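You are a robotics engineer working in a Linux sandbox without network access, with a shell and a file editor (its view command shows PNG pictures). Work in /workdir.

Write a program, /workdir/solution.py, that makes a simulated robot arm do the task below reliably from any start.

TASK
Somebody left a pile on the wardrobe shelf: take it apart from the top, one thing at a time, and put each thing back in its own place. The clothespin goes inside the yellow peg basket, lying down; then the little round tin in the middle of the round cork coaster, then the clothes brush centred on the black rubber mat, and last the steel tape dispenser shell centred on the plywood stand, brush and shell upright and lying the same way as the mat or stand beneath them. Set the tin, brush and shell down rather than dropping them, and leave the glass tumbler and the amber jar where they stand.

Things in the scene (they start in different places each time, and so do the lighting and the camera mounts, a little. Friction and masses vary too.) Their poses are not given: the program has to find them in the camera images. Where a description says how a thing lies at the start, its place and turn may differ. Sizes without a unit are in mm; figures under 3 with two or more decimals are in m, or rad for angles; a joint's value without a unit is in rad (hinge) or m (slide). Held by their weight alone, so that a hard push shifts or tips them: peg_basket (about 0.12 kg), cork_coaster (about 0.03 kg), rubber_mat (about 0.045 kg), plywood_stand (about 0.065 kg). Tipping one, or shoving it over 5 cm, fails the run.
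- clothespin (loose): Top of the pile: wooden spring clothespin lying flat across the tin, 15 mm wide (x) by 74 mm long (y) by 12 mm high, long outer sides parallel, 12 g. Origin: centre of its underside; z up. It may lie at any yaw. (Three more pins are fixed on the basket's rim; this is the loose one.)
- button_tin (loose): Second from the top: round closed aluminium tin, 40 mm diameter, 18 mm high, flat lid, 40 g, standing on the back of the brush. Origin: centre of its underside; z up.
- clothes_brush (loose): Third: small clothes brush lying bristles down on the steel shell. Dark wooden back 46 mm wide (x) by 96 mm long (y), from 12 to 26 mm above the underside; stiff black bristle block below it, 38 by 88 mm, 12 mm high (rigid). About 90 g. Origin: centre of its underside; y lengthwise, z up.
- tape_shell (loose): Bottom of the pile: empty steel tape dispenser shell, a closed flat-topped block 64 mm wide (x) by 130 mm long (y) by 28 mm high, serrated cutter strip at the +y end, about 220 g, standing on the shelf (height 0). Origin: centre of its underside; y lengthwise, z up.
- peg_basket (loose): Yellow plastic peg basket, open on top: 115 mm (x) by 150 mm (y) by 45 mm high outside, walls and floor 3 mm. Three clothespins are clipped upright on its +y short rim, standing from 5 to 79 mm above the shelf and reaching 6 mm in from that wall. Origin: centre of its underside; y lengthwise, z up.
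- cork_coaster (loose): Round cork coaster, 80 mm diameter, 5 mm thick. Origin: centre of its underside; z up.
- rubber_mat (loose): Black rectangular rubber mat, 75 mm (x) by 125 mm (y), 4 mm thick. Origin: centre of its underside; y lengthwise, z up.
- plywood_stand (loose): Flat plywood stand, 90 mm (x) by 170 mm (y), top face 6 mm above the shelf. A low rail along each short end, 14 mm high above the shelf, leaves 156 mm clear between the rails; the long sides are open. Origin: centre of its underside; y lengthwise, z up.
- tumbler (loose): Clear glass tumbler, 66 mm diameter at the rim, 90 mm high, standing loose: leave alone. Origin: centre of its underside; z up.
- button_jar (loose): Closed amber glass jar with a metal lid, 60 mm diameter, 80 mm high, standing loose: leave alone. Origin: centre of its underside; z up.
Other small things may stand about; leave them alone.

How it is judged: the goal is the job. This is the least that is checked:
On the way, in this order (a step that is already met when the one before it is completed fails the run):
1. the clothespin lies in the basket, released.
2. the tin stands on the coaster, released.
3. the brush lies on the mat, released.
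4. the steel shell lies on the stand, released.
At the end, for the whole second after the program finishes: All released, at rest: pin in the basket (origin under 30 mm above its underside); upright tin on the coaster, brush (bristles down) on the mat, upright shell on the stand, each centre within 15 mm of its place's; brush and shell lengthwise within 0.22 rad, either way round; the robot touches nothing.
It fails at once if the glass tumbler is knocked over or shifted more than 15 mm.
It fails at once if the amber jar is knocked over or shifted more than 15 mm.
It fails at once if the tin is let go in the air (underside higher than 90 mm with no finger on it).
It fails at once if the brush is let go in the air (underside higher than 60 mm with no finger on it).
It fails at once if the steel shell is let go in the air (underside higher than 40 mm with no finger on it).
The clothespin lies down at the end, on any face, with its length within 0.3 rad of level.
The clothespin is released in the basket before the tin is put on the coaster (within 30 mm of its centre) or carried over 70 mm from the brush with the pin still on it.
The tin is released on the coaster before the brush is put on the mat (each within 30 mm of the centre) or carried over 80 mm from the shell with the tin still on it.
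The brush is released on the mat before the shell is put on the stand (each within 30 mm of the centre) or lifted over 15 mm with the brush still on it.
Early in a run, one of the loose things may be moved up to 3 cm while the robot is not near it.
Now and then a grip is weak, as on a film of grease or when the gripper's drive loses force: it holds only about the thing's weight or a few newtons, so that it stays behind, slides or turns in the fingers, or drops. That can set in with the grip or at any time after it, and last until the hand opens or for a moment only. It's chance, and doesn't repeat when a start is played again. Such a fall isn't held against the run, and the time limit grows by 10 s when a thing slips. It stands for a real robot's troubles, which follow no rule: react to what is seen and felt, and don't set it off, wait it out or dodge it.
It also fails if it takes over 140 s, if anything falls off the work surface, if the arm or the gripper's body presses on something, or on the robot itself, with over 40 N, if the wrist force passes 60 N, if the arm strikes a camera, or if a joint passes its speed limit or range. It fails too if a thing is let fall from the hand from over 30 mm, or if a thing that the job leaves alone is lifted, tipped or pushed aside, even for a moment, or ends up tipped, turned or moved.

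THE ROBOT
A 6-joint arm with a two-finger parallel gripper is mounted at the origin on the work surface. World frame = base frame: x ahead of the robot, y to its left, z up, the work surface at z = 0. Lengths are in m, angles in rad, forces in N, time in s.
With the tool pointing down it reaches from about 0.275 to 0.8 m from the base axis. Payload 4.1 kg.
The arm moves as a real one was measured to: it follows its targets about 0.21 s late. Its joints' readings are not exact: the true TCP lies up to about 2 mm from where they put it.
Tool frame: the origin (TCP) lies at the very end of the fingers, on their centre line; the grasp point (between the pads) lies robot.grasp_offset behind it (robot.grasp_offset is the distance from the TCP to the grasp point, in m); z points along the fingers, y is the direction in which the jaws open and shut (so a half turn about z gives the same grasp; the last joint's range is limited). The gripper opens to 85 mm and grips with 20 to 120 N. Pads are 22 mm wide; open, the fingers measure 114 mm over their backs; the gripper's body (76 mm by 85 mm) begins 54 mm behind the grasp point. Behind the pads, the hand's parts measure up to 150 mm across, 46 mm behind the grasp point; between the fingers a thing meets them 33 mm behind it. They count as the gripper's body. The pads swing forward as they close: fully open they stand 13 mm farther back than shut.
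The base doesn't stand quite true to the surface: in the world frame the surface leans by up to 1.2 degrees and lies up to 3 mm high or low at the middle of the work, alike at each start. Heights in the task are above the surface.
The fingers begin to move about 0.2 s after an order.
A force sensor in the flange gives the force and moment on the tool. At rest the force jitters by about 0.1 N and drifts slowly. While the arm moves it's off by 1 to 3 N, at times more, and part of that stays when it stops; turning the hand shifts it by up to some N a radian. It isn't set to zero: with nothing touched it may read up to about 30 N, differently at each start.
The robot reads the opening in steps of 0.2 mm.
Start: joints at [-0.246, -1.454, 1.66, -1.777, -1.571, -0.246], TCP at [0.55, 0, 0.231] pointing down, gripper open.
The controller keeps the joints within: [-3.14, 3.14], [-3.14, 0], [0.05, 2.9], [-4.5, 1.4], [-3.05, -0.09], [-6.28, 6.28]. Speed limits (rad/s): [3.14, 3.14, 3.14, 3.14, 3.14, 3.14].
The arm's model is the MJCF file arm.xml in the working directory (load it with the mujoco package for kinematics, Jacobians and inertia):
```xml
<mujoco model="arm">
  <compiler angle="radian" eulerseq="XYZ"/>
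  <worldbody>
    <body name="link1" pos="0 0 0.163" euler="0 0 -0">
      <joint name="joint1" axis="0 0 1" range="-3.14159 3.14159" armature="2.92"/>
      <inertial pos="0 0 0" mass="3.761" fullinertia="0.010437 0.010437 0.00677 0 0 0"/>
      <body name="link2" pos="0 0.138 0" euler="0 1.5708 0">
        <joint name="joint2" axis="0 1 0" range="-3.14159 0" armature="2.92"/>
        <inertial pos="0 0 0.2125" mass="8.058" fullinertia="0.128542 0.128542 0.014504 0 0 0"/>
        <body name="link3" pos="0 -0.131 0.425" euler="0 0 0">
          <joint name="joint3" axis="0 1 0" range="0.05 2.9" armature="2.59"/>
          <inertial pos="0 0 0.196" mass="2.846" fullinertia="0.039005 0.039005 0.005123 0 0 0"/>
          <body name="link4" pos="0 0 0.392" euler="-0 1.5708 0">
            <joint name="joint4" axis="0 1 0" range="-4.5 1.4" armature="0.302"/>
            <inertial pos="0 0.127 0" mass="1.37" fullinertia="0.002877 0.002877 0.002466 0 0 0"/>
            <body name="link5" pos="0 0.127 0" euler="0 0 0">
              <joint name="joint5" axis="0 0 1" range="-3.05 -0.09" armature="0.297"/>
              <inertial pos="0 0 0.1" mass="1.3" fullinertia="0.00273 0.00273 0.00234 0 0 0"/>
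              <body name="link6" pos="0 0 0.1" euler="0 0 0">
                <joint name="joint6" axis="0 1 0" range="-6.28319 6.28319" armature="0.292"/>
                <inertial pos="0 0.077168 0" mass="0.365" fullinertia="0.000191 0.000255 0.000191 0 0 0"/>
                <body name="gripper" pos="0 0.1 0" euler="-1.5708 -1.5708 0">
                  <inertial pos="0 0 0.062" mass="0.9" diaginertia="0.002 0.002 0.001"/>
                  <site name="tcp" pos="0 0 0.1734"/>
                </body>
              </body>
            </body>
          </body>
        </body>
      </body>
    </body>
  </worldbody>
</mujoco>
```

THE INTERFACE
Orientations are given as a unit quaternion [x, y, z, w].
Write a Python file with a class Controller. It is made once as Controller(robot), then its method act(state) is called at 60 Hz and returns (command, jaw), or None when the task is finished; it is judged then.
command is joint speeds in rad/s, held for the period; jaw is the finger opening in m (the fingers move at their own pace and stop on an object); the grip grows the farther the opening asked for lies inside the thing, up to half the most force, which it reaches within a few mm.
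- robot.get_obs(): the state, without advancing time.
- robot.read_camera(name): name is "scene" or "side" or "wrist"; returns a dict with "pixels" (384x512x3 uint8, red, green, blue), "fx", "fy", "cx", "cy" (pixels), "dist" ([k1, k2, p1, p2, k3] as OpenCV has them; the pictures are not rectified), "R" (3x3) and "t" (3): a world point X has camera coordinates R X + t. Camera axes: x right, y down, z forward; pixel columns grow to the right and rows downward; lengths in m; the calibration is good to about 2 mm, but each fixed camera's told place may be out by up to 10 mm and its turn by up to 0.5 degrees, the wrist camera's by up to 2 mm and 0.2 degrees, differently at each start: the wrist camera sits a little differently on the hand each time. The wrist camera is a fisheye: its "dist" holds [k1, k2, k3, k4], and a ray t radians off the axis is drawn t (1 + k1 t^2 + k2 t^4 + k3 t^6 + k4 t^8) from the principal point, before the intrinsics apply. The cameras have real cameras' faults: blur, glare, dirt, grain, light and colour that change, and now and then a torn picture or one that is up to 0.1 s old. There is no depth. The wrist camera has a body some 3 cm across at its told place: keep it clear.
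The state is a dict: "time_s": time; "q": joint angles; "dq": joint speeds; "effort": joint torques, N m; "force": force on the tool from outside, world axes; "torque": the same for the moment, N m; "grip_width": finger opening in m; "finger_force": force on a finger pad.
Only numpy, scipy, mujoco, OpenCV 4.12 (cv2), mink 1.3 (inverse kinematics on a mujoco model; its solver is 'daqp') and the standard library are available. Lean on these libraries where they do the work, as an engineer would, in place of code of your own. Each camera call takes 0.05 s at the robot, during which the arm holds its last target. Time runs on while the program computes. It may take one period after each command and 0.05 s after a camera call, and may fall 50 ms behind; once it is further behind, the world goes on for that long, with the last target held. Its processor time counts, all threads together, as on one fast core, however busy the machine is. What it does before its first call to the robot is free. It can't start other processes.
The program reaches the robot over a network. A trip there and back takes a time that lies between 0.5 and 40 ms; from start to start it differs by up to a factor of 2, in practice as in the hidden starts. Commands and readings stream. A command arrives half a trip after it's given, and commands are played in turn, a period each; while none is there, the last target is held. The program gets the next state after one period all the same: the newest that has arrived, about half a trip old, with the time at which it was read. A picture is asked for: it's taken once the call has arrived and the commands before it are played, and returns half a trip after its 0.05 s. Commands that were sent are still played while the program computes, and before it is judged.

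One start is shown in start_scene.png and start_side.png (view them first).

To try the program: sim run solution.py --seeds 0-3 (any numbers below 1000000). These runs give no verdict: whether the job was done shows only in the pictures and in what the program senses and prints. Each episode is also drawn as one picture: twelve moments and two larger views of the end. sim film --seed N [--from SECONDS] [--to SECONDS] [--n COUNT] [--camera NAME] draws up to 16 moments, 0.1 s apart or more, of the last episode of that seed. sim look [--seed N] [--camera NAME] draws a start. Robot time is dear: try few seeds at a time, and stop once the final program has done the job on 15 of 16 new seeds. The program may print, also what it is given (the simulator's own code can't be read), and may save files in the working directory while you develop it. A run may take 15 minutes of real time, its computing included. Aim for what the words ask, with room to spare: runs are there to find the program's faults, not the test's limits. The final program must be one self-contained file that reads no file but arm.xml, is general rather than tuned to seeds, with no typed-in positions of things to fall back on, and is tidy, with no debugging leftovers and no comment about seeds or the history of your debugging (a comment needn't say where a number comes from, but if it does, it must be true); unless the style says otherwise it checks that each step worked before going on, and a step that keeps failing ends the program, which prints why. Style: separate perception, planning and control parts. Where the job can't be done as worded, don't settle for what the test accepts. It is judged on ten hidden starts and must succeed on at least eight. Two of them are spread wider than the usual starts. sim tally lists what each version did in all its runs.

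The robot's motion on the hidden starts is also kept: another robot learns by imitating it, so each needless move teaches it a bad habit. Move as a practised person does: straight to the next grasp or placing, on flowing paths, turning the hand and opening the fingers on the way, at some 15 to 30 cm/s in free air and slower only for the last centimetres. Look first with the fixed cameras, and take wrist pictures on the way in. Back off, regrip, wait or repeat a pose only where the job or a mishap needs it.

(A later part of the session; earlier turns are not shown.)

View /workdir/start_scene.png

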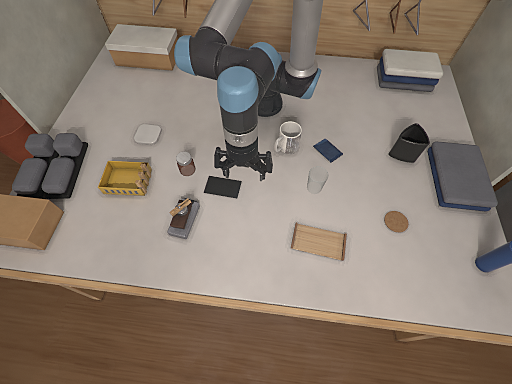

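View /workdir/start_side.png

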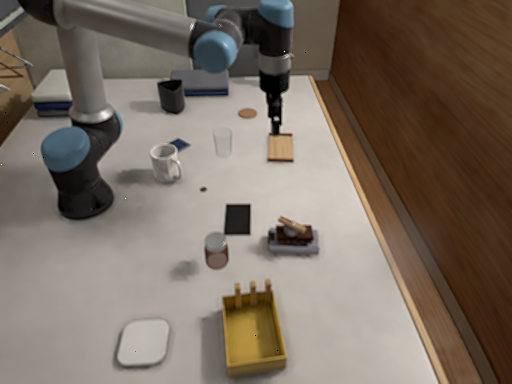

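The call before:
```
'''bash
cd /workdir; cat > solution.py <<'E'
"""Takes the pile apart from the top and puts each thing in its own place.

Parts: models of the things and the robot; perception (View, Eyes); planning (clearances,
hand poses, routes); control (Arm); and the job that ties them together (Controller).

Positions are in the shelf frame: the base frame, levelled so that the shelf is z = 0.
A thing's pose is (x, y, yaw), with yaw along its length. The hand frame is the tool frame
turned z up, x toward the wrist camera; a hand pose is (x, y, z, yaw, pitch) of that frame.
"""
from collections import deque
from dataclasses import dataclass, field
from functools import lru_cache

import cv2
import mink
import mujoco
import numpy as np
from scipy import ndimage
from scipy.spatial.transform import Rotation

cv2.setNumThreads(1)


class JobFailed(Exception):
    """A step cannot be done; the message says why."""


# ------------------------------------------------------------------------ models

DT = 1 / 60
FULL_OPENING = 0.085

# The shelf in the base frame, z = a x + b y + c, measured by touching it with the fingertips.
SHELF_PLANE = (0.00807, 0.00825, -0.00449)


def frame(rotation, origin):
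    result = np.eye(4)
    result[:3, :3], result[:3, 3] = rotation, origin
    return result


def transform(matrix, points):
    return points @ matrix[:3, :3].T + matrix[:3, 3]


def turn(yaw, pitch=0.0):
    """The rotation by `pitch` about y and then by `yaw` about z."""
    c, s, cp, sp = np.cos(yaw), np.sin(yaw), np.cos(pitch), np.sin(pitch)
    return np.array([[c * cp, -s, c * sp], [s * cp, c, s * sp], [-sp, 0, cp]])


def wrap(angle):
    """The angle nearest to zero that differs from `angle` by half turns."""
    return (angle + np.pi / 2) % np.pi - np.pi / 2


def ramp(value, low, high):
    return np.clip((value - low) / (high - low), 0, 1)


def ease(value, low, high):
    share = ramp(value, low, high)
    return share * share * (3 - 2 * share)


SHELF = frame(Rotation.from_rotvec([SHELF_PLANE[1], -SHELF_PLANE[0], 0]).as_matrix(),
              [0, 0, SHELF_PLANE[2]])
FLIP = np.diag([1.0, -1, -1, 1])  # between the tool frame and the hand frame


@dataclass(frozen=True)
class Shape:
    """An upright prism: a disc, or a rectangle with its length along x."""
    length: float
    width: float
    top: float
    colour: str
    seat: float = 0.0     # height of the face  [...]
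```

View /workdir/pics/m0.png

```text
0 1.45 [[455.0, -201.0], [255.0, 161.0]] gap 0.092 basket jar
1 1.45 [[466.0, -197.0], [465.0, -308.0]] gap -0.004 coaster tumbler
2 1.36 [[492.0, -239.0], [265.0, 172.0]] gap 0.066 coaster jar
3 1.10 [[477.0, -235.0], [255.0, 132.0]] gap 0.044 basket jar
4 1.24 [[514.0, -156.0], [255.0, 161.0]] gap 0.024 stand jar
5 1.16 [[538.0, -235.0], [468.0, -275.0]] gap -0.003 shell tumbler
6 1.19 [[445.0, -162.0], [410.0, 219.0]] gap 0.094 basket tumbler
7 1.03 [[413.0, -207.0], [251.0, 166.0]] gap 0.136 shell tumbler
8 1.15 [[445.0, -192.0], [279.0, 534.0]] gap 0.028 mat jar
9 1.29 [[389.0, -208.0], [433.0, 174.0]] gap 0.061 mat tumbler
10 1.32 [[463.0, -177.0], [393.0, 190.0]] gap 0.062 mat jar
11 1.29 [[438.0, -252.0], [514.0, -375.0]] gap -0.012 coaster tumbler
12 1.28 [[413.0, -227.0], [347.0, -583.0]] gap 0.152 stand jar
13 1.10 [[437.0, -250.0], [424.0, 221.0]] gap 0.036 stand jar
14 1.21 [[448.0, -245.0], [428.0, 368.0]] gap 0.038 mat tumbler
15 1.19 [[314.0, -255.0], [570.0, -249.0]] gap -0.001 coaster tumbler
16 1.53 [[488.0, -266.0], [477.0, 291.0]] gap 0.029 mat jar
17 2.21 [[411.0, -212.0], [554.0, -291.0]] gap -0.002 coaster tumbler
18 1.54 [[404.0, -178.0], [259.0, 538.0]] gap 0.130 basket jar
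19 1.52 [[372.0, -242.0], [408.0, 200.0]] gap 0.034 shell jar
20 1.20 [[358.0, -330.0], [256.0, 129.0]] gap 0.094 stand jar
21 1.52 [[415.0, -183.0], [256.0, 133.0]] gap 0.103 stand jar
22 1.28 [[449.0, -215.0], [540.0, -412.0]] gap -0.019 coaster tumbler
23 1.44 [[450.0, -227.0], [419.0, 187.0]] gap 0.037 shell jar
```

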